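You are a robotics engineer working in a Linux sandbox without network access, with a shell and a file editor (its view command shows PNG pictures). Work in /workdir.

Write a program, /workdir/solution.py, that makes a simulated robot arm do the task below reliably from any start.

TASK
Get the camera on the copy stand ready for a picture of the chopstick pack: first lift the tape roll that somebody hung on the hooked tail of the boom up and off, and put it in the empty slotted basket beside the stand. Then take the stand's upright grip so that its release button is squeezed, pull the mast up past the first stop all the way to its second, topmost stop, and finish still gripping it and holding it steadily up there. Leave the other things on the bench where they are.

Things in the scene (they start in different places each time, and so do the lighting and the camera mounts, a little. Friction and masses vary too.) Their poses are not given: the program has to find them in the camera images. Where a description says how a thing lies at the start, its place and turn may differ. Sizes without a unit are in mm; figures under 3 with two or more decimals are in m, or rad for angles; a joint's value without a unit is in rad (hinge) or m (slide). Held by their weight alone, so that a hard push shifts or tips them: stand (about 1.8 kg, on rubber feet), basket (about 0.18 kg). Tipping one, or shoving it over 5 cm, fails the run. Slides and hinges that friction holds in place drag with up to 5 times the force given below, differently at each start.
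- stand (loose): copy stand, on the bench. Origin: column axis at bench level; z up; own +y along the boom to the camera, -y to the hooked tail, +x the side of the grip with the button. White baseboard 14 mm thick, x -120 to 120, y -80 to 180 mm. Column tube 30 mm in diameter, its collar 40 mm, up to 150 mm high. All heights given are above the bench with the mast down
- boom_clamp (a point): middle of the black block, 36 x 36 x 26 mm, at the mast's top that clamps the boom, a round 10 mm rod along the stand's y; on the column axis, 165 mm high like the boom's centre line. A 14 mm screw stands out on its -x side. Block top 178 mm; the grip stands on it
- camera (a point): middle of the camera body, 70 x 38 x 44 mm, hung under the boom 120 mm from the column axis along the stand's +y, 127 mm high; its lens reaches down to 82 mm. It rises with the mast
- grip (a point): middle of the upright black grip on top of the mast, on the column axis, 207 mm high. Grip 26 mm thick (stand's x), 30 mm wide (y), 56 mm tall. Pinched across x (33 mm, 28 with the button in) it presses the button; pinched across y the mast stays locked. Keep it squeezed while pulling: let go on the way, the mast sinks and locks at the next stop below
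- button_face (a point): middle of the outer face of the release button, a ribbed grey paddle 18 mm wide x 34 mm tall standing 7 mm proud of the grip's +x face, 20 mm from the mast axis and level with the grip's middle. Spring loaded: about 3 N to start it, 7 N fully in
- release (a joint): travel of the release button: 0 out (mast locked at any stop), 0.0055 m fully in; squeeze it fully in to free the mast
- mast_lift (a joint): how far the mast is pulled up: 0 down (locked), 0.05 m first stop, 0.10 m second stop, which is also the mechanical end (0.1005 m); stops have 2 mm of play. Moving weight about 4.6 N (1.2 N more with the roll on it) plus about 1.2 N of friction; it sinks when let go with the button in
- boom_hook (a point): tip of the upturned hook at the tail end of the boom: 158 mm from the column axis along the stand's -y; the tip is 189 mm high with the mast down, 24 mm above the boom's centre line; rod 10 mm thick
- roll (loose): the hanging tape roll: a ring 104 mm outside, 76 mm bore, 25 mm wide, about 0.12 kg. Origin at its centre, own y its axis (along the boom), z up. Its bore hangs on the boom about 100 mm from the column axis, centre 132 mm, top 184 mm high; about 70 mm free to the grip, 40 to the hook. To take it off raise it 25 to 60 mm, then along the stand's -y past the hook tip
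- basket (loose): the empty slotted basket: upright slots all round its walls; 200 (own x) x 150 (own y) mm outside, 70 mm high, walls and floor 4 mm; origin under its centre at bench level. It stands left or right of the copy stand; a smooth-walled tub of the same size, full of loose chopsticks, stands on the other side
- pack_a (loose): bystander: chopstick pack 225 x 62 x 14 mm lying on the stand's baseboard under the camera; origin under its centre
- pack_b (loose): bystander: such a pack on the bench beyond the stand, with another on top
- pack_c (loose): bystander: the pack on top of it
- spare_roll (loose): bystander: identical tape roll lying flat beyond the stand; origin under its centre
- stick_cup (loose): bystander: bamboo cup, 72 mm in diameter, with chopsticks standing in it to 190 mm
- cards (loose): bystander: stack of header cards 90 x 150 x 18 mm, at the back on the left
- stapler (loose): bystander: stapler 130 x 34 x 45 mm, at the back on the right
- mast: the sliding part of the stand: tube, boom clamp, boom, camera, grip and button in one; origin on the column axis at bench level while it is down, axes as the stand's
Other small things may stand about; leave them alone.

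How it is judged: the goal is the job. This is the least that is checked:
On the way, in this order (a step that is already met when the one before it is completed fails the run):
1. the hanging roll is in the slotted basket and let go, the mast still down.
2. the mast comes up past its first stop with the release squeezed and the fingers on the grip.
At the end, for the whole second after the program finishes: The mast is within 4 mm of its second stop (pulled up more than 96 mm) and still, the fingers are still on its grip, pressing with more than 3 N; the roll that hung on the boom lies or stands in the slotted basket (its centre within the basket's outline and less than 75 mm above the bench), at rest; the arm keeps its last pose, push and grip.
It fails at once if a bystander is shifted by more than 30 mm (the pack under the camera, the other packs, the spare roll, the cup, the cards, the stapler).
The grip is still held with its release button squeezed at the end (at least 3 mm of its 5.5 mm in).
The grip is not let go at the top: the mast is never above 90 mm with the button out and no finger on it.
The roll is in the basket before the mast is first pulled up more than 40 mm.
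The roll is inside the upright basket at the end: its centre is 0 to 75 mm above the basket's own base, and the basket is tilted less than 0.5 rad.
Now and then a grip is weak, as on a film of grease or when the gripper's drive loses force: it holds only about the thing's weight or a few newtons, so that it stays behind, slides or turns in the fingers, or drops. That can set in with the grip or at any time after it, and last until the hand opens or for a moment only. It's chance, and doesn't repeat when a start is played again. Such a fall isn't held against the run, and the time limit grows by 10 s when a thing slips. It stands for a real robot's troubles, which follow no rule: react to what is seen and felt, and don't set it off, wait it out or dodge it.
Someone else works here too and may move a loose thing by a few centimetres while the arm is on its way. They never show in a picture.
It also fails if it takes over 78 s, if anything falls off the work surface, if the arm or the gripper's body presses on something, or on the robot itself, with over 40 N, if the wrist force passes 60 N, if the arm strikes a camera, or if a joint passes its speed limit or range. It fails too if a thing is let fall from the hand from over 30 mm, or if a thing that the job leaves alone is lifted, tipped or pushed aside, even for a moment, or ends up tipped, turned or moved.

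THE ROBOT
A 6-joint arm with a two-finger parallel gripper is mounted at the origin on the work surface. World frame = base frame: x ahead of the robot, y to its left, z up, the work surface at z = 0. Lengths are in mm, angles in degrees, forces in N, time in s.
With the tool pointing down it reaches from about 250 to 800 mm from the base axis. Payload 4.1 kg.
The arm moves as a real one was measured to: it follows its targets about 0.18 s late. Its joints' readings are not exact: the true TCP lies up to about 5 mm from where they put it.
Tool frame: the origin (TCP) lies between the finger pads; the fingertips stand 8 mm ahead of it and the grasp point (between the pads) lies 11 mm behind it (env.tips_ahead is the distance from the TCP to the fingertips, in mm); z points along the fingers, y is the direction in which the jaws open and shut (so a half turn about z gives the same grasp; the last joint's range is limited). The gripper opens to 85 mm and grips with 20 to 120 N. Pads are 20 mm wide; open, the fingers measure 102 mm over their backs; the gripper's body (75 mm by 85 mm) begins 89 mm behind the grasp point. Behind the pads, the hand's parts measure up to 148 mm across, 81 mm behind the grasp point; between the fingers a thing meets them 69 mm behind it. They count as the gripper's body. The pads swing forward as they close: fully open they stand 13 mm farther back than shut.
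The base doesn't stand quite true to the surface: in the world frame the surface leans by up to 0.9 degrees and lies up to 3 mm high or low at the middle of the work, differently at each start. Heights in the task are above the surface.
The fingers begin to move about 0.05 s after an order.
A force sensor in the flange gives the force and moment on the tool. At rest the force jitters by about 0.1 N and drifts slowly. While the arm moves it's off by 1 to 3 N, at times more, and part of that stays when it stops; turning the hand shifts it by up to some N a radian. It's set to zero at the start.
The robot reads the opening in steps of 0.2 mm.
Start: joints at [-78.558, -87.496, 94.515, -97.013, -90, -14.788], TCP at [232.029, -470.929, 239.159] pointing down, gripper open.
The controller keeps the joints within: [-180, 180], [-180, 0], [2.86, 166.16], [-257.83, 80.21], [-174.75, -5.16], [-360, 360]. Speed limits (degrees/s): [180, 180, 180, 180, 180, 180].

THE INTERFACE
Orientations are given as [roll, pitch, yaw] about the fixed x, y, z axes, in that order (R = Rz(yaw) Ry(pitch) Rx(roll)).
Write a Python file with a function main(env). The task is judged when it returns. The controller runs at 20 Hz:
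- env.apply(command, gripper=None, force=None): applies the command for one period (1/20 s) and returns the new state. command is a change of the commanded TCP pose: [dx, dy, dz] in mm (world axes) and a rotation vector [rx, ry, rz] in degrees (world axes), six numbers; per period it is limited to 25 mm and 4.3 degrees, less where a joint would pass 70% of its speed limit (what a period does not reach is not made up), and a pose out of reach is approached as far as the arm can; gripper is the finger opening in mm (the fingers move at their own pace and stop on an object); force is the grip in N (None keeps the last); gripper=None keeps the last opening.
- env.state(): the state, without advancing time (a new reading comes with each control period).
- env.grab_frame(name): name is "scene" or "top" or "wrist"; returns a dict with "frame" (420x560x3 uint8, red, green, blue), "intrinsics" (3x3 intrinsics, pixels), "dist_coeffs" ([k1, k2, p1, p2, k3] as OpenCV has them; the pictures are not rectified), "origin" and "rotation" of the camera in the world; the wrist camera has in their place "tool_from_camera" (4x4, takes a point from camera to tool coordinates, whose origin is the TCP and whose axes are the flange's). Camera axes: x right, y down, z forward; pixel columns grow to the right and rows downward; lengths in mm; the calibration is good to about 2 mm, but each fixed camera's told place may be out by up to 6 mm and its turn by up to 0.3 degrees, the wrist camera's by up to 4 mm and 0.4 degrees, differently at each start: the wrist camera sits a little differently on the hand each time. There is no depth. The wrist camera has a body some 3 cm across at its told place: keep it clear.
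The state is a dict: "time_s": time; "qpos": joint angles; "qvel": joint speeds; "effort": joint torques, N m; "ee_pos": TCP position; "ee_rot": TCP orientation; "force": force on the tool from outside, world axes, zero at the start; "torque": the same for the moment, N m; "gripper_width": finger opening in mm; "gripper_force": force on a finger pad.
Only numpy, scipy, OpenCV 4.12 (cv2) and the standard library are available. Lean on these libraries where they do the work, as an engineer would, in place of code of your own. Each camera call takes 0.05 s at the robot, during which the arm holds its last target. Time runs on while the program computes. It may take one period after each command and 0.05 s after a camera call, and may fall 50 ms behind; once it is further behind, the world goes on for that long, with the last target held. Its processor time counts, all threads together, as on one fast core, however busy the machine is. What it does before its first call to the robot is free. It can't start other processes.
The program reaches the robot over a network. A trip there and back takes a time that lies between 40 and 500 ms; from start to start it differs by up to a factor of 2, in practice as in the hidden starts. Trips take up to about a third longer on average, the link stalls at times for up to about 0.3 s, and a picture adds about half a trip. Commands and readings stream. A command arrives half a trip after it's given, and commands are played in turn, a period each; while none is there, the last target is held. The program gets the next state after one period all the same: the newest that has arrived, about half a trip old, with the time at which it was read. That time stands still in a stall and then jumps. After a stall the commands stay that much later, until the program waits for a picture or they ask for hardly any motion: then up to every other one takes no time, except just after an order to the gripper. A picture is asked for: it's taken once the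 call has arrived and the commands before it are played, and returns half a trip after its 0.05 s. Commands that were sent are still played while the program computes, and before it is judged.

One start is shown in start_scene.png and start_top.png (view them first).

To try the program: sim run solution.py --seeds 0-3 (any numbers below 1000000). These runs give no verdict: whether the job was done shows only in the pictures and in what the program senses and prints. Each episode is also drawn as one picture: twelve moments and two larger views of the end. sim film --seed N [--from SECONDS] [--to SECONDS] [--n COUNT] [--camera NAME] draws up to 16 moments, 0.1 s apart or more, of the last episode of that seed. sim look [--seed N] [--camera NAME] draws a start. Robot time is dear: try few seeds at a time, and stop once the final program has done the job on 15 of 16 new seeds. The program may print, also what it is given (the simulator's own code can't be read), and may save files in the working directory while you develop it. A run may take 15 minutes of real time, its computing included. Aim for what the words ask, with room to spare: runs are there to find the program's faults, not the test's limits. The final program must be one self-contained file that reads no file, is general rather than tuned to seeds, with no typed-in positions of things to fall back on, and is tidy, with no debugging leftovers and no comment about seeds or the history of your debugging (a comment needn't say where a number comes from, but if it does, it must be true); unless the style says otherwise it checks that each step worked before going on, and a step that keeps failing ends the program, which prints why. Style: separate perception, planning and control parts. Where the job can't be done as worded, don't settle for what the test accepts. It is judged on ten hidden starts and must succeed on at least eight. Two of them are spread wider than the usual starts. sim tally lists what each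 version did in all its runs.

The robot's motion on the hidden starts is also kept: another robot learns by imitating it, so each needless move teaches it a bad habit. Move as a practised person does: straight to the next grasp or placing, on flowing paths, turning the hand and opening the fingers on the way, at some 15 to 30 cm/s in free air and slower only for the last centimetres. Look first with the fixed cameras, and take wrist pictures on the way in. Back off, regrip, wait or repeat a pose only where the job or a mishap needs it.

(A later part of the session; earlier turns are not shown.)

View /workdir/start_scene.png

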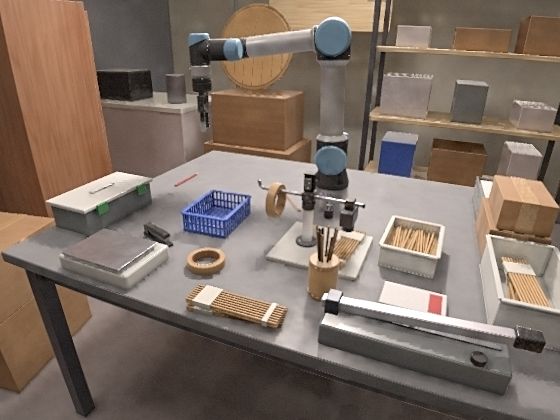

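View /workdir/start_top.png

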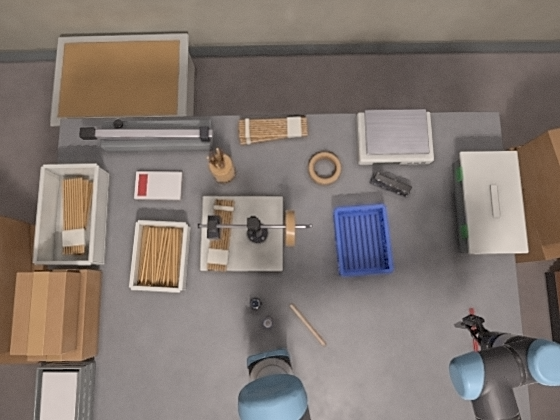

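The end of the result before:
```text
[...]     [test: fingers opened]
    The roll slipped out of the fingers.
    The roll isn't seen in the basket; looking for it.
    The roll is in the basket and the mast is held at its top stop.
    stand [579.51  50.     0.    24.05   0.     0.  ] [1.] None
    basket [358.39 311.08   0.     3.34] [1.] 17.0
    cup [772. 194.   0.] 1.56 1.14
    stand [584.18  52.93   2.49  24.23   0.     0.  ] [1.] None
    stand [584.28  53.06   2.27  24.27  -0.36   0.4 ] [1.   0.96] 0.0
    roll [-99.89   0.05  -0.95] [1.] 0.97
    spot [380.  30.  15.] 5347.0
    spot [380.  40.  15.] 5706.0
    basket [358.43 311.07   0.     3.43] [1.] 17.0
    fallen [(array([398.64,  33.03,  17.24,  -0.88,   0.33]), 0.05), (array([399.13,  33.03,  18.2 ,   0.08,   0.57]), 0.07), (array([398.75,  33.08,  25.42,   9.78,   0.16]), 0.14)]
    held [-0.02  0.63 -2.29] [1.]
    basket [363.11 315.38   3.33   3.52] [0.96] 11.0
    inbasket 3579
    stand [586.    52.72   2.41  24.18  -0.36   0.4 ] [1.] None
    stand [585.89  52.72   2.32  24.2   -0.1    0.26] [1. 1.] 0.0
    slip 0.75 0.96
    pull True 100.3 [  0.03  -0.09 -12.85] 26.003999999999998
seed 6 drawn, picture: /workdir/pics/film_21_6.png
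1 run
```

```bash
cd /workdir; cat > dev/t13.py <<'E'
import sys; sys.path.insert(0,'dev')
from P import *
from viz import *
import pickle
S=pickle.load(open('data/r100m.pkl','rb'))['shots']; e=wrist_mount_error(S[2][1],85.5)
w=wrist_view(*S[5][1:],e); v=wrist_view(*S[3][1:],e)
grid([draw(S[5][1],w,[Frame([503.66,-279.68,-2.42,.42]).world(BASKET_RIM)],1.5),draw(S[3][1],v,[Frame([564.28,-65.28,-6.44,-14.33,-1.24,.89]).world(p) for p in (BOARD_TOP,GRIP_CAP)],1.5)],2,'m1.png')
E
python3 dev/t13.py; python3 dev/log.py 100m 7.8 9.4 3
```

View /workdir/m1.png

```text
[('top', 0.17), ('scene', 0.53), ('wrist', 0.74), ('wrist', 3.07), ('wrist', 4.22), ('wrist', 7.36), ('top', 11.47), ('scene', 11.7), ('wrist', 11.97), ('wrist', 13.61), ('wrist', 15.44)]
7.81 [ 471.5 -281.6  176.3   10.4] [ 2.4 12.7 23.7] F [3.2 2.5 0.5] T [ 0.7 -0.2 -0.1] 0 23.0 39
7.96 [ 470.9 -285.   152.    15.4] [ 1.9  9.6 36.7] F [3.8 4.1 0.5] T [ 0.4 -0.2  0. ] 0 23.0 39
8.11 [ 470.9 -285.   119.    15.4] [ 0.8  3.1 52.6] F [ 2.3  3.4 -0.2] T [-0.  -0.1  0.2] 0 23.0 39
8.25 [ 470.9 -285.    96.6   15.4] [ 0.4  0.5 51.1] F [3.1 4.  0.9] T [ 0.3 -0.1  0.2] 0 23.0 39
8.40 [ 470.9 -285.    87.2   15.4] [ 0.9 -0.6 34.3] F [ 3.7  4.3 -1.7] T [0.9 0.8 0.1] 0 23.0 40
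8.55 [ 470.9 -285.    87.2   15.4] [ 0.  -0.  11.8] F [ 3.1  4.  -1. ] T [ 0.4 -0.1  0.2] 0 23.0 40
8.69 [ 470.9 -285.    87.2   15.4] [-0.1  0.1  2.8] F [ 3.9  4.8 -1.1] T [ 0.4 -0.2  0.1] 0 23.0 40
8.86 [ 470.9 -285.    87.2   15.4] [-0.1  0.1  0.4] F [ 3.3  4.  -1. ] T [ 0.3 -0.1  0.1] 50.0 23.0 40
9.00 [ 470.9 -285.    87.2   15.4] [-0.   0.   0.1] F [3.3 4.3 0.6] T [ 0.5 -0.4  0.1] 50.0 40.2 0
9.15 [ 470.9 -285.    96.9   15.4] [ 0.   0.  -9.7] F [3.1 4.5 0.5] T [ 0.5 -0.5  0.1] 58.0 50.0 0
9.29 [ 470.9 -285.   126.1   15.4] [ -0.1   0.1 -37.7] F [ 3.5  4.2 -0.6] T [ 0.4 -0.5  0.1] 58.0 57.9 0
```

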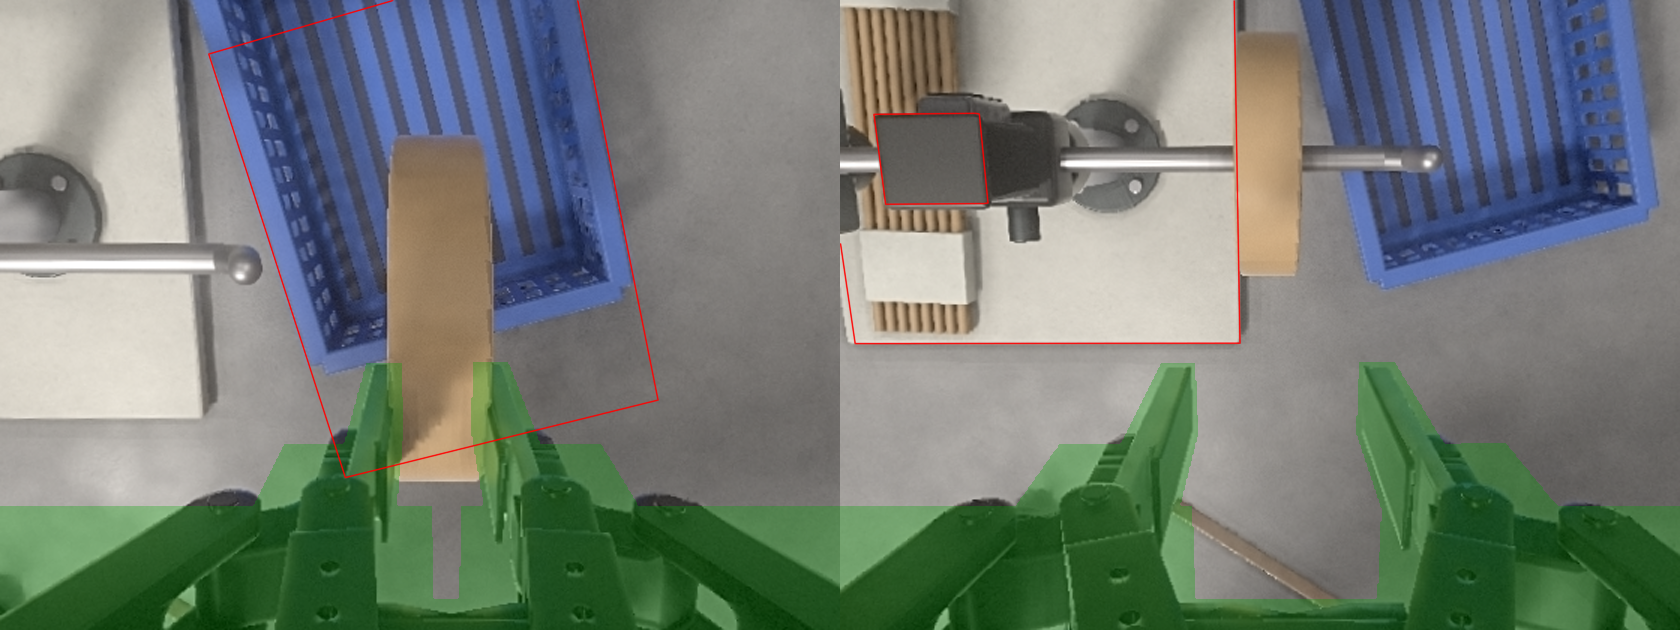

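```bash
cd /workdir; PYTHONPATH=dev python3 - <<'E'
from ed import edit
edit('b_perc',("    rim = np.vstack([box((-99","    turn, place = np.unravel_index(np.argmax(scores - "),'''    rim = np.vstack([box((-99, 99), np.arange(-70, 71, 14), (70,)),
                     box(np.arange(-90, 91, 18), (-74, 74), (70,))])
    blue = np.clip(view.blue / (1.5 * BLUE_LEVEL), 0, 1)
    maps = cv2.merge([blue, view.clear])
    origins, yaws = basket.origin + NUDGES, basket.yaw + np.arange(-30, 31, 5)
    scores = []
    for yaw in yaws:
        on, beyond = (sample(maps, view.project(origins[:, None] + Frame((0, 0, 0, yaw)).world(points)))
                      for points in (rim, rim * (1.17, 1.23, 1)))
        scores.append(((on[..., 0] - 0.8) * on[..., 1] + (0.3 - beyond[..., 0]) * beyond[..., 1]).sum(1))
''',"shares[0] > 0.55 and scores[turn][place] > 0.25 * len(rim)","shares[0] > 0.7 and scores[turn][place] > 2")
E
(cat src/[a-d]_*.py; echo "DBG=[]") > dev/P.py; python3 dev/t5.py; cat > dev/t14.py <<'E'
import sys; sys.path.insert(0,'dev')
from P import *
import pickle,time
np.set_printoptions(precision=1,suppress=True,linewidth=200,legacy='1.25'); rng=np.random.default_rng(0)
for n,i in (('100m',5),('6f',10),('5',4),('7f',6),('3g',4),('0',4),('1f',15),('2',4),('111f',10)):
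    S=pickle.load(open(f'data/r{n}.pkl','rb'))['shots']; e=wrist_mount_error(S[2][1],85.5); b0=find_basket(fixed_view(S[0][1]))
    w=wrist_view(*S[i][1:],e); w.clear[w.tan>.18]=0; t=time.time(); b=refind_basket(w,b0); print(n,DBG[-1],round(time.time()-t,2),end=' ')
    o=[refind_basket(w,Frame(b.pose+np.r_[rng.uniform(-55,55,2),0,rng.uniform(-20,20),0,0])) for _ in range(10)]
    print(np.array([np.linalg.norm(x.origin-b.origin) if x else -1 for x in o]))
E
python3 dev/t14.py; cat src/[a-d]_*.py | grep -v DBG > solution.py; sed -n '/^# Perception/,$p' solution.py | head -c 29000
```

```bash
cd /workdir; cat src/d_ctrl.py; awk 'length>115{print FILENAME": "FNR": "length}' src/*.py
```

```text
0.99 0.96 7.0
100m ('basket', array([ 558.9, -279.3,   -2.4,    0.4]), array([1.]), 12.0) 0.04 [0. 0. 0. 0. 0. 0. 0. 0. 0. 0.]
6f ('basket', array([362. , 314.4,   3.7,   3.7]), array([0.9]), 14.0) 0.04 [0.  0.  0.  0.  0.  8.3 7.8 0.  0.  0. ]
5 ('basket', array([ 438.3, -381.1,   -8.4,   -2.9]), array([1.]), 14.0) 0.05 [0.1 0.1 0.1 0.1 0.1 0.1 0.1 0.1 0.1 0.1]
7f ('basket', array([ 433.2, -272. ,   -5.6,    1.1]), array([1.]), 15.0) 0.04 [0.1 0.1 0.1 0.1 0.1 0.1 0.1 0.1 0.1 0.1]
3g ('basket', array([ 537.8, -286.9,   -8. ,    5.6]), array([0.9]), 15.0) 0.04 [0.1 0.1 0.1 0.1 0.1 0.1 0.1 0.1 0.1 0.1]
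0 ('basket', array([427.8, 375.2,   3.7,  -3.4]), array([1.]), 15.0) 0.05 [0. 0. 0. 0. 0. 0. 0. 0. 0. 0.]
1f ('basket', array([ 542.6, -455.7,    0.3,   -1.6]), array([1.]), 14.0) 0.05 [0. 0. 0. 0. 0. 0. 0. 0. 0. 0.]
2 ('basket', array([439.9, 369.6,   0. ,   1.4]), array([1.]), 14.0) 0.04 [0. 0. 0. 0. 0. 0. 0. 0. 0. 0.]
111f ('basket', array([513.2, 453.8,  -1.9,  -1.2]), array([0.9]), 13.0) 0.04 [0. 0. 0. 0. 0. 0. 0. 0. 0. 0.]
# Perception
# ======================================================================================

TAN_LEVEL, BLUE_LEVEL = 0.18, 0.2
NUDGES = box(np.arange(-66, 67, 6), np.arange(-66, 67, 6), (0,))  # how a thing may have been moved


class View:
    """A rectified picture, its grey and colour maps, and the pose of its camera."""

    def __init__(self, shot, origin, axes):
        self.origin, self.axes = np.asarray(origin, float), axes
        self.matrix = np.asarray(shot["intrinsics"], float)
        rgb = cv2.undistort(shot["frame"], self.matrix, np.asarray(shot["dist_coeffs"], float))
        red, green, blue = cv2.split(rgb.astype(np.float32))
        self.grey = (red + green + blue) / 3
        self.tan = np.minimum(red - blue, 3 * (green - blue)) / (self.grey + 20)
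        self.tan -= np.clip(np.percentile(self.tan[::8, ::8], 30), 0, 0.1)  # the light's own tint
        self.blue = (blue - np.maximum(red, green)) / (self.grey + 20)
        self.clear = np.ones_like(self.grey)  # 0 where the hand is in the way

    def project(self, points):
        rays = (np.asarray(points, float) - self.origin) @ (self.axes @ self.matrix.T)
        return rays[..., :2] / np.maximum(rays[..., 2:], 10)

    def on_plane(self, pixels, height):
        rays = np.c_[pixels, np.ones(len(pixels))] @ (self.axes @ np.linalg.inv(self.matrix)).T
        return self.origin + rays * (height - self.origin[2]) / rays[:, 2:]

    def pixel_size(self, point):
        return np.linalg.norm(point - self.origin) / self.matrix[0, 0]

    def silhouette(self, vertices):
        mask = np.zeros(self.grey.shape, np.uint8)
        hull = cv2.convexHull(np.float32(self.project(vertices)))
        return cv2.fillConvexPoly(mask, np.round(hull).astype(np.int32), 1) > 0


def fixed_view(shot):
    axes = Rotation.from_euler("xyz", shot["rotation"], degrees=True).as_matrix()
    return View(shot, shot["origin"], axes)


def wrist_view(shot, state, mount_error):
    mount = np.asarray(shot["tool_from_camera"], float)
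    tool = Rotation.from_euler("xyz", state["ee_rot"], degrees=True).as_matrix()
    view = View(shot, state["ee_pos"] + tool @ (mount[:3, 3] + mount_error), tool @ mount[:3, :3])
    jaw = state["gripper_width"] / 2
    finger = box((-11, 11), (jaw - 1, jaw + 9), (-75, 8))
    knuckle = box((-11, 11), (jaw + 3, jaw + 22), (-80, -48))
    linkage = box((-20, 13), (jaw - 9, 80), (-110, -77))
    palm = box((-20, 18), (0, 45), (-120, -108))
    for part, side in product((finger, knuckle, linkage, palm), (-1, 1)):
        view.clear[view.silhouette(state["ee_pos"] + part * (1, side, 1) @ tool.T)] = 0
    return view


def sample(image, pixels):
    """Image values at a 2-D array of pixel positions, 0 outside the picture."""
    return cv2.remap(image, pixels.astype(np.float32), None, cv2.INTER_LINEAR)


def outline_points(view, parts, index):
    """Spots on the silhouette of one convex part that no part listed after it hides.

    Returns each spot as weights of the part's vertices, and the outward normals there.
    """
    corners = view.project(parts[index])
    hull = cv2.convexHull(np.float32(corners), returnPoints=False).ravel()
    sides = corners[np.roll(hull, -1)] - corners[hull]
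    lengths = np.linalg.norm(sides, axis=1) + 1e-6
    ends = np.cumsum(lengths)
    places = np.arange(1, ends[-1], max(2.5, ends[-1] / 90))
    side = np.searchsorted(ends, places)
    share = ((ends[side] - places) / lengths[side])[:, None]
    pick = np.eye(len(corners))
    weights = share * pick[hull[side]] + (1 - share) * pick[np.roll(hull, -1)[side]]
    normals = sides[side, ::-1] * (1, -1) / lengths[side, None]
    spots = weights @ corners
    seen = sample(view.clear, spots[None])[0] > 0.99
    for other in parts[index + 1:]:
        cover = cv2.convexHull(np.float32(view.project(other)))
        seen &= [cv2.pointPolygonTest(cover, spot, True) < -1 for spot in spots.tolist()]
    return weights[seen], normals[seen]


def edge_profiles(view, image, spots, normals, reach):
    """How steeply the image falls outward, in half-pixel steps across each spot."""
    steps = np.arange(-reach - 1, reach + 1.1, 0.5)
    pixels = spots[:, None] + normals[:, None] * steps[:, None]
    fall = -2 * gaussian_filter1d(sample(image, pixels), 1.4, order=1, axis=1, mode="nearest")
    clear = cv2.erode(sample(view.clear, pixels), np.ones((1, 9), np.uint8)) > 0.99
    return steps, fall * clear


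def match_outline(view, image, parts, index, reach):
    """Pair the spots of a part's outline with the edges nearby; also the share paired."""
    weights, normals = outline_points(view, parts, index)
    spots = weights @ view.project(parts[index])
    if not len(spots):
        return weights, normals, spots, 0.0
    steps, fall = edge_profiles(view, image, spots, normals, reach)
    before, peak, after = fall[:, :-2], fall[:, 1:-1], fall[:, 2:]
    merit = peak * (peak > np.maximum(before, after)) * (peak > 3) * (1 - 0.5 * (steps[1:-1] / steps[-1]) ** 2)
    best = np.arange(len(spots)), merit.argmax(1)
    found = merit[best] > 0
    offset = (steps[1:-1] + 0.25 * (after - before) / np.maximum(2 * peak - before - after, 1e-3))[best]
    edges = spots + normals * offset[:, None]
    return weights[found], normals[found], edges[found], found.mean()


def fit_outlines(view, images, model, guess, spread, reaches):
    """Adjust a model's parameters until its outlines lie on the picture's edges.

    model(parameters) lists convex parts, far ones first. images gives, by part index,
    a map in which that part is brighter than its surroundings; other parts only hide.
    spread is the uncertainty of the guess, reaches the search range of each round in
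    pixels. Returns the parameters and the share of each outline that was confirmed.
    """
    guess = np.asarray(guess, float)
    change = np.zeros(len(guess))

    def residuals(trial, matches):
        parts = model(guess + trial * spread)
        misses = np.concatenate([((weights @ view.project(parts[i]) - edges) * normals).sum(1)
                                 for i, (weights, normals, edges, _) in matches.items()])
        return np.r_[2 * scale * np.sign(misses) * np.sqrt(np.log1p((misses / scale) ** 2)), trial]

    for reach in reaches:
        scale = reach / 4
        placed = model(guess + change * spread)
        matches = {i: match_outline(view, image, placed, i, reach)
                   for i, image in images.items()}
        change = least_squares(residuals, change, args=(matches,), max_nfev=5).x
    return guess + change * spread, [match[3] for match in matches.values()]


def outline_strength(view, image, vertices):
    """How much edge there is along the outline of a convex part."""
    weights, normals = outline_points(view, [vertices], 0)
    if len(weights) < 15:
        return 0.0
    _, fall = edge_profiles(view, image, weights @ view.project(vertices), normals, 2)
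    return np.minimum(fall.max(1), 15).mean()


def wrist_mount_error(shot, opening):
    """Offset of the wrist camera from its told place, from the fully open finger pads."""
    mount = np.asarray(shot["tool_from_camera"], float)
    view = View(shot, mount[:3, 3], mount[:3, :3])
    pad = box((-10, 10), (opening / 2, opening / 2 + 7), (-40, -5))
    parts = [pad, pad * (1, -1, 1)]
    view.clear[int(view.project(pad)[:, 1].max()) - 4:] = 0
    error, shares = fit_outlines(view, {0: -view.grey, 1: -view.grey},
                                 lambda shift: [p - shift for p in parts],
                                 np.zeros(3), (2, 2, 2), (14, 7, 3, 2))
    return error if min(shares) > 0.35 and np.abs(error).max() < 7 else np.zeros(3)


def black_map(view):
    """High where the picture is dark and colourless, as the mast's fittings are."""
    return -np.minimum(view.grey + 200 * np.clip(view.tan - 0.1, 0, 0.4), 150)


def search_stand(view, origins, yaws):
    """The candidate pose that best shows a light board, black fittings and a tan pack."""
    edge = np.vstack([box((-120, 120), (-65, -25, 15, 55), (14,)),
                      box((-105, -65, 65, 105), (-80,), (14,)), box((-90, 90), (180,), (14,))])
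    outward = 8.0 * np.c_[np.trunc(edge[:, 0] / 120), np.trunc((edge[:, 1] - 50) / 130), 0 * edge[:, 2]]
    fittings = np.vstack([box((-8, 8), (-9, 9), (235,)), box((-24, 24), (120,), (149,)),
                          box((-18, 18), (-18, 18), (18,))])
    pack = box((-90, -45, 45, 90), (120,), (28,))
    maps = cv2.blur(cv2.merge([view.grey, black_map(view), view.tan, view.clear]), (3, 3))
    scores = []
    for yaw in yaws:
        turned = Frame((0, 0, 0, yaw))
        board, bench, black, tan = (sample(maps, view.project(origins[:, None] + turned.world(points)))
                                    for points in (edge - outward, edge + outward, fittings, pack))
        step = np.clip((board[..., 0] - bench[..., 0]) / 25, 0, 1) * (board[..., 2] < 1.5 * TAN_LEVEL)
        scores.append(((step - 0.4) * board[..., 3] * bench[..., 3]).sum(1)
                      + (np.clip((black[..., 1] + 115) / 60, -0.5, 0.5) * black[..., 3]).sum(1) * 1.5
                      + (((tan[..., 2] > TAN_LEVEL) - 0.5) * tan[..., 3]).sum(1))
    turn, place = np.unravel_index(np.argmax(scores), np.shape(scores))
    return Frame(np.r_[origins[place], yaws[turn]])


def fit_stand(view, guess, spread, reaches, lift=None):
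    """Refine the stand's pose on its board, and on its grip too if the mast's lift is given.

    Returns None if the picture doesn't bear the pose out.
    """
    mast = [part + UP * (lift or 0) for part in (CAMERA, BOOM, BLOCK, *GRIP_PARTS)]
    parts = [BOARD_TOP, PACK, COLUMN, ROLL_ZONE, *mast]
    images = {0: view.grey}
    if lift is not None:
        images[len(parts) - len(GRIP_PARTS)] = black_map(view)
    pose, shares = fit_outlines(view, images, lambda pose: list(map(Frame(pose).world, parts)),
                                guess.pose, spread, reaches)
    return Frame(pose) if min(shares) > 0.55 else None


def search_grip(view, stand, offsets):
    """Index of the offset from its place in the stand at which the top of the grip shows best."""
    middle = offsets.mean(0)
    weights, normals = outline_points(view, [stand.world(part + middle) for part in GRIP_PARTS], 0)
    if not len(weights):
        return len(offsets) // 2
    spots = view.project(stand.world(weights @ GRIP_CAP + offsets[:, None]))
    inside, outside = (sample(black_map(view), spots + gap * normals) for gap in (-2, 2))
    return int(np.argmax((np.clip(inside - outside, 0, 60) * sample(view.clear, spots - 3 * normals)).sum(1)))


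def find_stand(top):
    """Search the top picture for the stand: any black spot within reach may be its grip."""
    black = cv2.morphologyEx(cv2.blur(black_map(top), (5, 5)), cv2.MORPH_TOPHAT, np.ones((35, 35), np.uint8))
    rows, columns = np.nonzero(((black > 28) & (top.blue < BLUE_LEVEL))[::2, ::2])
    origins = top.on_plane(2.0 * np.c_[columns, rows], GRIP[:, 2].max()) * (1, 1, 0)
    distance = np.linalg.norm(origins, axis=1)
    origins = origins[(distance > 250) & (distance < 820) & (origins[:, 0] > np.abs(origins[:, 1]))]
    if not len(origins):
        return None
    rough = search_stand(top, origins, np.arange(-90, 91, 6))
    return fit_stand(top, rough, (10, 10, 0, 5, 0, 0), (5, 3, 2))


def refind_board(wrist, stand):
    """The stand's pose from its board seen close by, allowing for its having been moved; or None."""
    rough = search_stand(wrist, stand.origin + NUDGES, stand.yaw + np.arange(-20, 21, 4))
    return fit_stand(wrist, Frame(np.r_[rough.pose[:4], stand.pose[4:]]), (10, 10, 3, 5, 0, 0), (14, 7, 3))


def find_mast(wrist, stand, highest):
    """Complete the stand's pose from its grip. Returns the stand, or None, and the mast's lift.

    The grip's place tells how the mast leans while it is down, and how far it is up, given
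    that lean, when it may be up by as much as `highest`.
    """
    lift = 0.0
    if highest:
        lifts = np.arange(0, highest + 8, 0.5)
        lift = lifts[search_grip(wrist, stand, lifts[:, None] * UP)]
    else:
        offsets = box(np.arange(-10, 10.1, 0.5), np.arange(-10, 10.1, 0.5), (0,))
        x, y, _ = np.degrees(stand.axes @ offsets[search_grip(wrist, stand, offsets)] / GRIP[:, 2].max())
        stand = Frame(stand.pose + (0, 0, 0, 0, -y, x))
    return fit_stand(wrist, stand, (3, 3, 2, 1, 0.3, 0.3), (5, 3, 2), lift), lift


def refind_basket(view, basket, height_spread=2):
    """Measure the basket from above, allowing for its having been moved; None if it isn't seen."""
    rim = np.vstack([box((-99, 99), np.arange(-70, 71, 14), (70,)),
                     box(np.arange(-90, 91, 18), (-74, 74), (70,))])
    blue = np.clip(view.blue / (1.5 * BLUE_LEVEL), 0, 1)
    maps = cv2.merge([blue, view.clear])
    origins, yaws = basket.origin + NUDGES, basket.yaw + np.arange(-30, 31, 5)
    scores = []
    for yaw in yaws:
        on, beyond = (sample(maps, view.project(origins[:, None] + Frame((0, 0, 0, yaw)).world(points)))
                      for points in (rim, rim * (1.17, 1.23, 1)))
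        scores.append(((on[..., 0] - 0.8) * on[..., 1] + (0.3 - beyond[..., 0]) * beyond[..., 1]).sum(1))
    turn, place = np.unravel_index(np.argmax(scores - np.linalg.norm(NUDGES, axis=1) / 200), np.shape(scores))
    shape = np.vstack([BASKET, BASKET_RIM])
    reaches = np.ceil(np.array([16, 8, 4, 4]) / view.pixel_size(basket.origin))
    pose, shares = fit_outlines(view, {0: 60 * blue}, lambda pose: [Frame(pose).world(shape)],
                                np.r_[origins[place], yaws[turn]], (20, 20, height_spread, 10), reaches)
    return Frame(pose) if shares[0] > 0.7 and scores[turn][place] > 2 else None


def find_basket(top):
    """The slotted basket is the blue patch of its own size in the top picture."""
    mask = cv2.morphologyEx(np.uint8(top.blue > BLUE_LEVEL), cv2.MORPH_CLOSE, np.ones((5, 5), np.uint8))
    contours, _ = cv2.findContours(mask, cv2.RETR_EXTERNAL, cv2.CHAIN_APPROX_SIMPLE)
< truncated 41 characters >=0)
    candidates = []
    for contour in contours:
        rim = top.on_plane(contour[:, 0], BASKET_RIM[0, 2])
        centre, sides, angle = cv2.minAreaRect(rim[:, :2].astype(np.float32))
        yaw = nearest_half_turn(angle + 90 * (sides[0] < sides[1]), 0)
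        candidates.append((np.abs(np.sort(sides)[::-1] - size).sum(), (*centre, 0, yaw)))
    if not candidates or min(candidates)[0] > 90:
        return None
    return refind_basket(top, Frame(min(candidates)[1]), 0)


def find_cup(top, scene):
    """The place where both fixed cameras see a free-standing tan cylinder of the cup's size."""
    places = box(np.arange(300, 950, 8), np.arange(-550, 551, 8), (0,))
    places = places[sample(top.tan, top.project(places + 50 * UP)[None])[0] > TAN_LEVEL]
    ring = heading(np.arange(0, 360, 30))
    body = np.vstack([24 * ring + height * UP for height in (20, 55, 90)])

    def tan_share(view, points):
        return (sample(view.tan, view.project(places[:, None] + points)) > 1.5 * TAN_LEVEL).mean(1)

    score = tan_share(top, body) + tan_share(scene, body) - 0.6 * tan_share(top, 62 * ring + 50 * UP)
    return Frame(np.r_[places[score.argmax()], 0])


def roll_map(view):
    return 150 * np.clip(view.tan, 0, 2 * TAN_LEVEL)


def find_hanging_roll(wrist, stand):
    """The roll on the boom's tail, or None if it isn't there."""
    image = roll_map(wrist)
    places = np.arange(-148, -40, 4)
    along = places[np.argmax([outline_strength(wrist, image, roll_rims(hanging_roll(stand, y))) for y in places])]
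    fit, shares = fit_outlines(wrist, {0: image}, lambda place: [roll_rims(hanging_roll(stand, *place))],
                               (along, 0, 0), (5, 5, 3), (14, 7, 3))
    roll = hanging_roll(stand, *fit)
    filled = (wrist.tan > TAN_LEVEL)[wrist.silhouette(roll_rims(roll))]
    return roll if shares[0] > 0.45 and filled.mean() > 0.6 else None


def find_held_roll(wrist, hand, held):
    """Where the roll is in the hand now: it may have slid or swung between the pads."""
    def slid(shift):
        return Roll(held.centre + shift, held.axis)

    image = roll_map(wrist)
    best, best_share = held, 0.5
    for across, down in product((0, -held.centre[0]), (0, -18)):
        shift, shares = fit_outlines(wrist, {0: image}, lambda shift: [roll_rims(roll_in_world(slid(shift), hand))],
                                     (across, 0, down), (8, 3, 8), (24, 12, 5, 2))
        if shares[0] > best_share:
            best, best_share = slid(shift), shares[0]
        if best_share > 0.9:
            break
    return best


def fresh_tan(view, earlier):
    """Mask of what is tan in a fixed camera's picture and looked different in its earlier one."""
    was_tan = cv2.dilate(np.uint8(earlier.tan > 0.8 * TAN_LEVEL), np.ones((3, 3), np.uint8)) > 0
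    now, then = (cv2.GaussianBlur(v.grey, (0, 0), 0.7) / (cv2.GaussianBlur(v.grey, (0, 0), 3) + 20)
                 for v in (view, earlier))
    return (view.tan > TAN_LEVEL) & (~was_tan | (np.abs(now - then) > 0.12))


def roll_shows_in_basket(view, earlier, basket):
    inside = view.silhouette(basket.world(BASKET * (0.85, 0.8, 1)))
    pixel = view.pixel_size(basket.origin)
    return (fresh_tan(view, earlier) & inside).sum() * pixel ** 2 > 0.6 * ROLL_RADIUS * ROLL_WIDTH


def roll_shows_on_boom(view, stand):
    rings = [roll_rims(hanging_roll(stand, y), 45) for y in np.arange(-148, -40, 4)]
    return (sample(cv2.dilate(view.tan, np.ones((7, 7), np.uint8)), view.project(rings)) > TAN_LEVEL).mean(1).max() > 0.6


def spot_fallen_roll(views, earlier_views, searched):
    """Rough place of the roll-sized patch of fresh tan in the fixed cameras, or None.

    Places already searched in vain are left out.
    """
    places = box(np.arange(150, 850, 10), np.arange(-600, 601, 10), (15, 50))
    area = np.zeros(len(places))
    for view, earlier in zip(views, earlier_views):
        pixel = view.pixel_size(places.mean(0))
        density = cv2.GaussianBlur(np.float32(fresh_tan(view, earlier)), (0, 0), ROLL_RADIUS / pixel)
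        area += sample(density, view.project(places)[None])[0] * 2 * np.pi * ROLL_RADIUS ** 2
    for place in searched:
        area[np.linalg.norm((places - place)[:, :2], axis=1) < 2 * ROLL_RADIUS] = 0
    return places[area.argmax()] if area.max() > 500 else None


def roll_silhouette(view, roll):
    one_end, other_end = np.split(roll_rims(roll, BORE_RADIUS), 2)
    return view.silhouette(roll_rims(roll)) & ~(view.silhouette(one_end) & view.silhouette(other_end))


def find_fallen_roll(wrist, place, floor):
    """Pose of the roll that lies, leans or stands near a place, from its silhouette; or None."""
    stripes = cv2.morphologyEx(wrist.grey, cv2.MORPH_BLACKHAT, np.ones((7, 7), np.uint8)) > 0.25 * wrist.grey
    smooth_tan = cv2.morphologyEx(np.uint8((wrist.tan > TAN_LEVEL) & ~stripes), cv2.MORPH_OPEN,
                                  cv2.getStructuringElement(cv2.MORPH_ELLIPSE, (9, 9)))
    column, row = np.round(wrist.project(place)).astype(int)
    window = np.s_[max(row - 90, 0):row + 90, max(column - 90, 0):column + 90]
    padded = np.pad(np.float32(smooth_tan), 70)
    surroundings = padded[window[0].start:window[0].stop + 140, window[1].start:window[1].stop + 140]

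    def shape_and_margin(pose):
        shape = np.uint8(roll_silhouette(wrist, tilted_roll(*pose)))
        return shape, cv2.dilate(shape, np.ones((11, 11), np.uint8)) - shape

    def mismatch(pose):
        shape, margin = shape_and_margin(pose)
        agreement = cv2.countNonZero(shape & smooth_tan) - cv2.countNonZero(margin & smooth_tan)
        bottom = roll_rims(tilted_roll(*pose))[:, 2].min() - floor
        return 1 - agreement / (cv2.countNonZero(shape) + 1) + max(0.001 * bottom, -0.02 * bottom)

    guesses = []
    for tilt, azimuth in [(0, 0), *product((25, 45, 62, 77), range(0, 360, 30)), *product((90,), range(0, 180, 12))]:
        turn = tilt * heading(azimuth)[:2]
        height = floor - roll_rims(tilted_roll(0, 0, 0, *turn))[:, 2].min()
        shape, margin = shape_and_margin(np.r_[wrist.on_plane([(column, row)], height)[0], turn])
        match = cv2.matchTemplate(surroundings, np.float32(shape[window]) - margin[window], cv2.TM_CCORR)
        _, score, _, (right, down) = cv2.minMaxLoc(match)
        centre = wrist.on_plane([(column + right - 70, row + down - 70)], height)[0]
        guesses.append((-score / shape.sum(), *centre, *turn))
    simplex = np.vstack([np.zeros(5), np.diag([4, 4, 12, 8, 8])])
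    fits = [minimize(mismatch, guess[1:], method="Nelder-Mead",
                     options={"initial_simplex": guess[1:] + simplex, "maxfev": 130})
            for guess in sorted(guesses)[:3]]
    best = min(fits, key=lambda fit: fit.fun)
    return tilted_roll(*best.x) if best.fun < 0.45 else None


def lay_there_before(roll, top):
    """Whether an earlier top picture already shows a tan ring in the roll's place."""
    wall, bore = (sample(top.tan, top.project(roll_rims(roll, radius))[None]).mean() for radius in (45, 15))
    return wall > TAN_LEVEL and bore < 0.6 * wall


def free_room(top, points):
    """Distance from points to the nearest outline of a thing in the top picture."""
    edges = cv2.Canny(np.uint8(cv2.GaussianBlur(top.grey, (0, 0), 1)), 30, 70)
    tan = np.uint8(top.tan > TAN_LEVEL)
    tan_border = cv2.morphologyEx(tan, cv2.MORPH_GRADIENT, np.ones((3, 3), np.uint8))
    bare = np.uint8(((edges == 0) | (tan > 0)) & (tan_border == 0) & (top.blue < BLUE_LEVEL))
    return sample(cv2.distanceTransform(bare, cv2.DIST_L2, 3), top.project(points)) * top.pixel_size(points[0, 0])


def grip_slip(before, after, stand, lift):
    """How far the grip slid down in the fingers between two wrist pictures; None if it is gone."""
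    across = np.arange(-9, 10, 2)
    surface = np.vstack([box(across, np.arange(-15, 19, 0.5), (235,)), box(across, (-15,), np.arange(200, 235)),
                         box(np.arange(-36, -23, 2), np.arange(-11, 3, 0.5), (168,))])
    slips = np.arange(-3, 48, 0.25)
    points = stand.world(surface + UP * (lift - slips)[:, None, None])
    pattern = sample(black_map(before), before.project(points[slips == 0]))
    match = cv2.matchTemplate(sample(black_map(after), before.project(points)), pattern, cv2.TM_CCOEFF_NORMED)
    return slips[match.argmax()] if match.max() > 0.7 else None


# ======================================================================================
# Planning
# ======================================================================================

PERIOD = 0.05
FAST, STEADY, SLOW = 290.0, 150.0, 60.0
ACCELERATION, TURN_RATE = 900.0, 80.0
CLEARANCE = 22.0
ROLL_OPENING, GRIP_OPENING = 50.0, 58.0
BESIDE_BOOM = 24.0  # from the boom's centre line to the middle of the pads that pass it
CARRY_HEIGHT = 120.0  # of the roll's lowest point, well above the basket's and the tub's rims

# One straight piece of a path; blend is how far before its end the next piece takes over.
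Leg = namedtuple("Leg", "pose speed blend", defaults=(FAST, 0.0))


def hand_pose(position, yaw, lean=(0.0, 0.0)):
    return np.r_[position, yaw, lean]


def shifted(pose, offset):
    return pose + np.r_[offset, 0, 0, 0]


def raised(pose, height):
    return shifted(pose, height * UP)


def path_points(start, legs):
    """Closely spaced hand poses along the legs, corners rounded, with their speed limits."""
    corners = [start] + [leg.pose for leg in legs]
    pieces, speeds = [start[None]], [legs[0].speed]
    share = np.linspace(0, 1, 31)[1:, None]
    for i, leg in enumerate(legs):
        here, corner, onward = pieces[-1][-1], leg.pose, corners[min(i + 2, len(legs))]
        enter, leave = (corner + side * min(most, leg.blend / (np.linalg.norm(side[:3]) + 1e-6))
                        for side, most in ((here - corner, 0.9), (onward - corner, 0.5)))
        pieces.append(here + share * (enter - here))
        pieces.append((1 - share) ** 2 * enter + 2 * share * (1 - share) * corner + share ** 2 * leave)
        speeds += [leg.speed] * 2 * len(share)
    points = np.vstack(pieces)
    distinct = np.r_[True, np.linalg.norm(np.diff(points, axis=0), axis=1) > 1e-5]
    return points[distinct], np.array(speeds)[distinct]


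def evenly_spaced(poses, spacing):
    way = np.r_[0, np.cumsum(np.linalg.norm(np.diff(poses, axis=0), axis=1))]
    marks = np.linspace(0, way[-1], int(way[-1] / spacing) + 2)
    return np.stack([np.interp(marks, way, column) for column in poses.T], axis=1)


def trajectory(start, legs):
    """The hand pose for each control period, within the speed and acceleration limits."""
    points, speeds = path_points(start, legs)
    if len(points) < 3:
        return points[-1:]
    moves = np.diff(points, axis=0)
    steps = np.linalg.norm(moves, axis=1)
    directions = moves / steps[:, None]
    curvature = 2 * np.linalg.norm(np.diff(directions, axis=0), axis=1) / (steps[1:] + steps[:-1])
    speeds[1:-1] = np.minimum(speeds[1:-1], np.sqrt(ACCELERATION / (curvature + 1e-9)))
    speeds[1:] = np.minimum(speeds[1:], TURN_RATE / (np.abs(directions[:, 3]) + 1e-9))
    speeds[[0, -1]] = 0
    way = np.r_[0, np.cumsum(steps)]
    speeds = np.sqrt((speeds ** 2 + 2 * ACCELERATION * np.abs(way[:, None] - way)).min(1))
    times = np.r_[0, np.cumsum(2 * steps / (speeds[1:] + speeds[:-1]))]
    ticks = np.linspace(0, times[-1], int(np.ceil(times[-1] / PERIOD)) + 1)[1:]
    return np.stack([np.interp(ticks, times, column) for column in points.T], axis=1)


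def hand_points(opening):
    """Points on the gripper's surface in the hand's frame (z up)."""
    jaw = opening / 2
    return np.vstack([box((-10, 10), (-jaw - 8, -jaw, jaw, jaw + 8), (-8, 10, 30, 50)),
                      box((-14, 14), (-jaw - 20, jaw + 20), (60,)),
                      box((-20, 0, 20), (-74, -50, -25, 0, 25, 50, 74), (80, 100, 120)),
                      box((-38, 38), (-42, -14, 14, 42), (100, 125, 150))])


def box_distance(points, corners):
    """Distance of points from an axis-aligned box, negative inside it."""
    beyond = np.maximum(corners.min(0) - points, points - corners.max(0))
    return np.linalg.norm(np.maximum(beyond, 0), axis=-1) + np.minimum(beyond.max(-1), 0)


def carried_along(body, poses):
    """World positions of hand-frame points for each of many hand poses."""
    axes = np.stack([heading(poses[:, 3]), heading(poses[:, 3] + 90), np.tile(UP, (len(poses), 1))], axis=1)
    return body @ axes + poses[:, None, :3]


def clearance(layout, body, poses):
    """For each hand pose, the gap from the points that move with the hand to the stand and the cup."""
    points = carried_along(body, poses)
    by_stand = layout.stand.local(points)
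    parts = (PACK, COLUMN, BLOCK, SCREW, BOOM, HOOK, CAMERA, CAMERA_CLAMP, GRIP, BUTTON)
    gaps = [box_distance(by_stand, part) for part in parts] + [box_distance(layout.cup.local(points), CUP)]
    return np.min(gaps, axis=(0, 2))


def plan_transfer(start, goal, layout, body):
    """The shortest of a few flowing routes that keeps the hand and its load clear."""
    def between(share, height):
        pose = start + share * (goal - start)
        return raised(pose, height - pose[2])

    stand = layout.stand
    level = max(start[2], goal[2])
    over = max(level, stand.world(GRIP)[:, 2].max() + CLEARANCE + 8 - body[:, 2].min())
    routes = [[], [between(0.5, level)], [between(0, level)], [between(1, level)],
              [between(0, over), between(1, over)]]
    for gap in (110, 140, 170):  # round the robot's side of the boom
        detour = [between(0.25, level + 30), between(0.75, level + 30)]
        for pose, end in zip(detour, (start, goal)):
            pose[:2] = stand.world([-gap, np.clip(stand.local(end[:3])[1], -200, 170), 0])[:2]
        if min(np.linalg.norm(pose[:2]) for pose in np.linspace(*detour, 5)) > 270:
            routes.append(detour)
    inside = stand.local(start[:3])[0]
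    if abs(inside) < 130:  # sideways from under the boom, then over it
        out = shifted(start, stand.axes[:, 0] * (np.copysign(130, inside) - inside))
        routes.append([out, raised(out, over - out[2]), between(1, over)])
    wanted = min(CLEARANCE, clearance(layout, body, np.array([start, goal])).min() - 3)
    plans = [[Leg(via, FAST, 90) for via in route] + [Leg(goal)] for route in routes]
    paths = [evenly_spaced(path_points(start, legs)[0], 12) for legs in plans]
    gaps = np.full(len(plans), -np.inf)
    for i in np.argsort([len(path) for path in paths], kind="stable"):
        gaps[i] = clearance(layout, body, paths[i]).min()
        if gaps[i] >= wanted:
            break
    return plans[gaps.argmax()]


def plan_descent(goal, straight, last_speed=STEADY):
    """Line up over the goal while coming down, cover the last part straight, and end slower."""
    return [Leg(raised(goal, straight), FAST, 15), Leg(raised(goal, 25)), Leg(goal, last_speed)]


def plan_boom_view(stand):
    """On the way in to the ro
```

```text
# ======================================================================================
# Control
# ======================================================================================

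ATTEMPTS = 4
SQUEEZE = 40.0
BUMP_FORCE = 10.0
EMPTY_WIDTH = 6.0  # the fingers read less than this only when they hold nothing
BUTTON_IN_WIDTH = (24.0, 28.3)  # less: the pads are off the button; more: it isn't fully in
OFF_BUTTON = 32.0  # a slip this long takes the pads to the end of the button
STRETCH = 2.5  # how far arm, pads and stop give before the mast bears firmly on the stop


class Arm:
    """Streams hand poses to the robot and keeps its latest readings."""

    def __init__(self, env):
        self.env = env
        self.state = env.state()
        self.target = hand_pose(self.position, self.yaw)
        self.forces = deque([self.state["force"]], maxlen=3)

    @property
    def position(self):
        return self.state["ee_pos"]

    @property
    def yaw(self):
        return self.state["ee_rot"][2]

    @property
    def width(self):
        return self.state["gripper_width"]

    @property
    def force(self):
        return np.median(self.forces, axis=0)

    def empty(self):
        return self.width < EMPTY_WIDTH

    def button_in(self):
        return BUTTON_IN_WIDTH[0] < self.width < BUTTON_IN_WIDTH[1] and self.state["gripper_force"] > 12

    def read(self, state):
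        if state["time_s"] > self.state["time_s"]:
            self.forces.append(state["force"])
        self.state = state

    def step(self, pose=None, opening=None):
        """Command a hand pose for one period."""
        pose = self.target if pose is None else pose
        turn = Rotation.from_matrix(Frame(pose).axes @ Frame(self.target).axes.T).as_rotvec(degrees=True)
        self.read(self.env.apply([*(pose - self.target)[:3], *turn], gripper=opening, force=SQUEEZE))
        self.target = pose

    def lag(self):
        turn = nearest_half_turn(self.target[3] - self.yaw, 0)
        return np.linalg.norm([*(self.target[:3] - self.position), turn])

    def settle(self, tolerance):
        for _ in range(20):
            if self.lag() < tolerance:
                break
            self.step()

    def give_way(self):
        """Take the target back to where the hand was felt to touch, so that it stops pushing."""
        start, back = self.target, self.position - self.target[:3]
        count = int(np.linalg.norm(back) // 24) + 1
        for i in range(count):
            self.step(shifted(start, back * (i + 1) / count))

    def move(self, legs, opening=None, within=np.inf, loaded=False):
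        """Follow the legs, until the hand is `within` their end.

        Returns False, stopping early, on a bump or if a loaded hand loses its load.
        """
        force, yaw = self.force, self.yaw
        poses = trajectory(self.target, legs)
        for i in range(len(poses) + 20):
            if i >= len(poses) and self.lag() < within:
                break
            self.step(poses[min(i, len(poses) - 1)], opening if i == 0 else None)
            if loaded and self.empty():
                return False
            turning_offset = 0.2 * abs(self.yaw - yaw)
            if np.linalg.norm(self.force - force) > BUMP_FORCE + turning_offset:
                print("The hand bumped into something.")
                self.give_way()
                return False
        return True

    def close(self):
        """Shut the fingers, until they press on something or have come to rest."""
        self.step(opening=0)
        for _ in range(20):
            if self.empty() or self.state["gripper_force"] > 0.7 * SQUEEZE:
                break
            self.step()

    def release(self, opening):
        """Open the fingers, until they are clear of what they held."""
        clear = min(self.width + 12, opening - 2)
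        self.step(opening=opening)
        for _ in range(20):
            if self.width > clear:
                break
            self.step()

    def pull(self, direction, length, unloaded):
        """Draw the mast `length` along its direction, easing on to its end stop.

        Sideways the hand yields to the mast, so as not to rock the stand. `unloaded` is the
        force read before gripping. Ends early if the button comes out. Returns whether the
        stop was felt, which it may not be when the slide drags with most of the stand's weight.
        """
        def taut():
            return shifted(self.target, direction * ((self.position - self.target[:3]) @ direction))

        start = taut()
        stroke = trajectory(start, [Leg(shifted(start, direction * length), STEADY)])
        stretch = np.minimum(0.3 * np.arange(1, 19), STRETCH)
        yielded, loads = np.zeros(3), []
        for pose in [*stroke, *(shifted(stroke[-1], direction * extra) for extra in stretch)]:
            self.step(shifted(pose, yielded))
            if not self.button_in():
                break
            force = self.force - unloaded
            load, travel = -force @ direction, (self.position - start[:3]) @ direction
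            if travel > length - 2 and len(loads) > 3 and load > np.median(loads[-20:]) + 2.5:
                self.step(taut())
                return True
            loads.append(load)
            if travel > 3:
                yielded[:2] += 0.12 * PERIOD * np.clip(force[:2], -6, 6)
        return False


class Job:
    """The steps of the job, each checked and, after a mishap, tried again."""

    def __init__(self, env):
        self.env = env
        self.arm = Arm(env)
        self.start_pose = self.arm.target
        for _ in range(ATTEMPTS):
            top = self.look_from("top")
            stand, basket = find_stand(top), find_basket(top)
            if stand and basket:
                break
        else:
            raise StepFailed(f"the top camera doesn't show the {'basket' if stand else 'stand'}")
        self.first_views = {"top": top, "scene": self.look_from("scene")}
        self.layout = Layout(stand, basket, find_cup(**self.first_views))
        self.mount_error = wrist_mount_error(env.grab_frame("wrist"), self.arm.width)

    def look_from(self, camera):
        return fixed_view(self.env.grab_frame(camera))

    def look(self):
        self.arm.settle(2.5)
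        shot = self.env.grab_frame("wrist")
        self.arm.read(self.env.state())
        return wrist_view(shot, self.arm.state, self.mount_error)

    def travel(self, goal, opening, first=()):
        """Bring the empty hand to a pose, by way of the `first` legs."""
        start = first[-1].pose if first else self.arm.target
        legs = [*first, *plan_transfer(start, goal, self.layout, hand_points(opening))]
        if not self.arm.move(legs, opening):
            above = raised(self.arm.target, max(goal[2] - self.arm.target[2], 0) + 40)
            if not self.arm.move([Leg(above, STEADY, 20), Leg(goal)]):
                raise StepFailed("something is in the hand's way")

    def measure_stand(self, viewpoint, opening, highest=0.0):
        """Update the stand's pose from a wrist picture; returns the picture and the mast's lift.

        viewpoint(stand) is the hand pose to look from, should the stand have been moved far.
        """
        for _ in range(ATTEMPTS):
            view = self.look()
            board = refind_board(view, self.layout.stand)
            if board is None:
                self.travel(raised(self.arm.target, 40), opening)
                continue
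            stand, lift = find_mast(view, board, highest)
            self.layout.stand = stand or board
            if stand and np.linalg.norm((viewpoint(stand) - self.arm.target)[:2]) < 30:
                return view, lift
            self.travel(viewpoint(self.layout.stand), opening)
        raise StepFailed("the wrist camera doesn't show the stand")

    # The roll

    def stow_roll(self):
        may_hang = True
        for _ in range(ATTEMPTS):
            roll = (self.see_roll_on_boom() if may_hang else None) or self.see_fallen_roll()
            if in_basket(roll, self.layout.basket):
                self.travel(plan_mast_view(self.layout.stand, 0), GRIP_OPENING)
                return
            held = self.pick_up(roll)
            held = held and self.carry(held)
            if held and self.set_down(held):
                return
            print("The roll isn't seen in the basket; looking for it.")
            may_hang = not held and on_boom(roll, self.layout.stand) and self.still_hangs()
        raise StepFailed("the roll could not be brought into the basket")

    def still_hangs(self):
        return roll_shows_on_boom(self.look_from("scene"), self.layout.stand)

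    def see_roll_on_boom(self):
        self.travel(plan_boom_view(self.layout.stand), ROLL_OPENING)
        view, _ = self.measure_stand(plan_boom_view, ROLL_OPENING)
        return find_hanging_roll(view, self.layout.stand)

    def spot_roll(self, searched):
        """Where the fixed cameras see the fallen roll once it has stopped rolling, or None."""
        previous = None
        for _ in range(8):
            views = {name: self.look_from(name) for name in self.first_views}
            place = spot_fallen_roll(views.values(), self.first_views.values(), searched)
            if place is None or (previous is not None and np.linalg.norm((place - previous)[:2]) < 12):
                break
            previous = place
        self.layout.basket = find_basket(views["top"]) or self.layout.basket  # the roll may have knocked it
        return place

    def see_fallen_roll(self):
        lost_over = np.r_[self.arm.position[:2], 30]
        searched = []
        for attempt in range(ATTEMPTS):
            if attempt == 2:  # the arm may be hiding it from the fixed cameras
                self.travel(self.start_pose, ROLL_OPENING)
            place = self.spot_roll(searched)
            place = lost_over if place is None else place
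            rise = Leg(raised(self.arm.target, max(1, 200 - self.arm.target[2])), FAST, 40)
            self.travel(plan_bench_view(place), ROLL_OPENING, [rise])
            roll = find_fallen_roll(self.look(), place, bench_height(self.layout.stand, place))
            if roll and not lay_there_before(roll, self.first_views["top"]):
                return roll
            searched.append(place)
        raise StepFailed("the roll is nowhere to be seen")

    def pick_up(self, roll):
        """Grasp the roll; returns its pose in the hand, or None."""
        if on_boom(roll, self.layout.stand):
            grasp, opening = plan_hanging_grasp(roll, self.layout.stand), ROLL_OPENING
            legs = plan_descent(grasp, 50)
        else:
            grasp, opening = plan_fallen_grasp(roll, self.layout,
                                               partial(free_room, self.first_views["top"]), self.arm.target[3])
            legs = plan_descent(grasp, self.arm.target[2] - grasp[2], SLOW)
        if self.arm.move(legs, opening, within=6):
            self.arm.close()
            if not self.arm.empty():
                return roll_in_hand(roll, Frame(grasp))
        self.arm.release(opening)
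        self.arm.move([Leg(raised(self.arm.target, 50))])
        return None

    def carry(self, held):
        """Bring the roll over the basket and look at both; returns its pose in the hand, or None."""
        for _ in range(ATTEMPTS):
            legs = plan_lift_off(self.arm.target, held, self.layout.stand)
            over = raised(plan_set_down(held, self.layout, self.arm.target[3]), CARRY_HEIGHT)
            legs += plan_transfer(legs[-1].pose, over, self.layout, load_points(held))
            arrived = self.arm.move(legs, within=2.5, loaded=True)
            if self.arm.empty():
                print("The roll slipped out of the fingers.")
                return None
            view = self.look()
            held = find_held_roll(view, Frame(self.arm.target), held)
            if arrived:
                view.clear[roll_silhouette(view, roll_in_world(held, Frame(self.arm.target)))] = 0
                basket = refind_basket(view, self.layout.basket)
                if basket:
                    self.layout.basket = basket
                    return held
                self.layout.basket = find_basket(self.look_from("top")) or self.layout.basket
        raise StepFailed("the roll could not be carried to the basket")

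    def set_down(self, held):
        """Leave the roll in the basket and go on to the grip; returns whether it is seen there."""
        place = plan_set_down(held, self.layout, self.arm.target[3])
        self.arm.move(plan_descent(place, 85), within=4, loaded=True)
        if not self.arm.empty() and self.arm.target[2] > place[2] + 25:
            held = self.carry(held)
            if held:
                place = plan_set_down(held, self.layout, self.arm.target[3])
                self.arm.move(plan_descent(place, 85, SLOW), within=4, loaded=True)
                if not self.arm.empty() and self.arm.target[2] > place[2] + 25:
                    raise StepFailed("something keeps the roll from the basket's floor")
        self.arm.release(ROLL_OPENING)
        clear = max(self.arm.target[2] + 45, self.layout.basket.origin[2] + BASKET[:, 2].max() + 35)
        self.travel(plan_mast_view(self.layout.stand, 0), GRIP_OPENING,
                    [Leg(raised(self.arm.target, clear - self.arm.target[2]), FAST, 12)])
        return any(roll_shows_in_basket(self.look_from(name), earlier, self.layout.basket)
                   for name, earlier in self.first_views.items())

    # The mast

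    def raise_mast(self):
        highest = 0.0  # the most that the mast can be up by
        for _ in range(ATTEMPTS):
            _, lift = self.measure_stand(partial(plan_mast_view, lift=highest), GRIP_OPENING, highest)
            grasp = plan_mast_grasp(self.layout.stand, lift)
            if self.arm.move(plan_descent(grasp, 58), within=3):
                unloaded = self.arm.force
                self.arm.close()
                reached, lift = self.pull_mast(lift, unloaded)
                if reached:
                    return
                print("The hold on the grip failed; taking it afresh.")
            highest = lift
            self.arm.release(GRIP_OPENING)
            self.arm.move([Leg(raised(self.arm.target, plan_mast_view(self.layout.stand, highest)[2] - self.arm.target[2]))])
        raise StepFailed("the mast could not be held at its top stop")

    def pull_mast(self, gripped_at, unloaded):
        """Pull the gripped mast up; failing that, leave it where it may be let go.

        Returns whether it is held at the top stop, and the most that it can be up by.
        """
        gripped = self.look()
        base, lift = self.arm.position[2], gripped_at
        for _ in range(3):
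            if not self.arm.button_in():
                break
            felt = self.arm.pull(self.layout.stand.axes[:, 2], max(TOP_STOP - lift, 0), unloaded)
            slip = grip_slip(gripped, self.look(), self.layout.stand, gripped_at)
            lift = gripped_at + self.arm.position[2] - base - (slip or 0)
            DBG.append(('pull',felt,round(lift,1),self.arm.force-unloaded,self.arm.width))
            at_top = lift > TOP_STOP - 2.5 if felt else slip is not None and lift > TOP_STOP
            if at_top and self.arm.button_in():
                return True, lift
            if self.arm.width < BUTTON_IN_WIDTH[0] or (slip or 0) > OFF_BUTTON:
                return False, max(gripped_at, lift - (OFF_BUTTON if slip is None else 0))
            if slip is None or slip > 12:
                break
        rest = min(lift, 5 + (FIRST_STOP if lift > FIRST_STOP - 5 else 0))
        for pose in trajectory(self.arm.target, [Leg(raised(self.arm.target, rest - lift), STEADY)]):
            self.arm.step(pose)
        self.arm.settle(4)
        return False, max(rest, 0)


def main(env):
    try:
        job = Job(env)
        job.stow_roll()
        job.raise_mast()
    except StepFailed as failure:
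        print(f"Stopped: {failure}.")
    else:
        print("The roll is in the basket and the mast is held at its top stop.")
src/b_perc.py: 299: 145
src/b_perc.py: 328: 116
src/b_perc.py: 355: 121
src/b_perc.py: 401: 117
src/c_plan.py: 199: 119
src/d_ctrl.py: 319: 125
```

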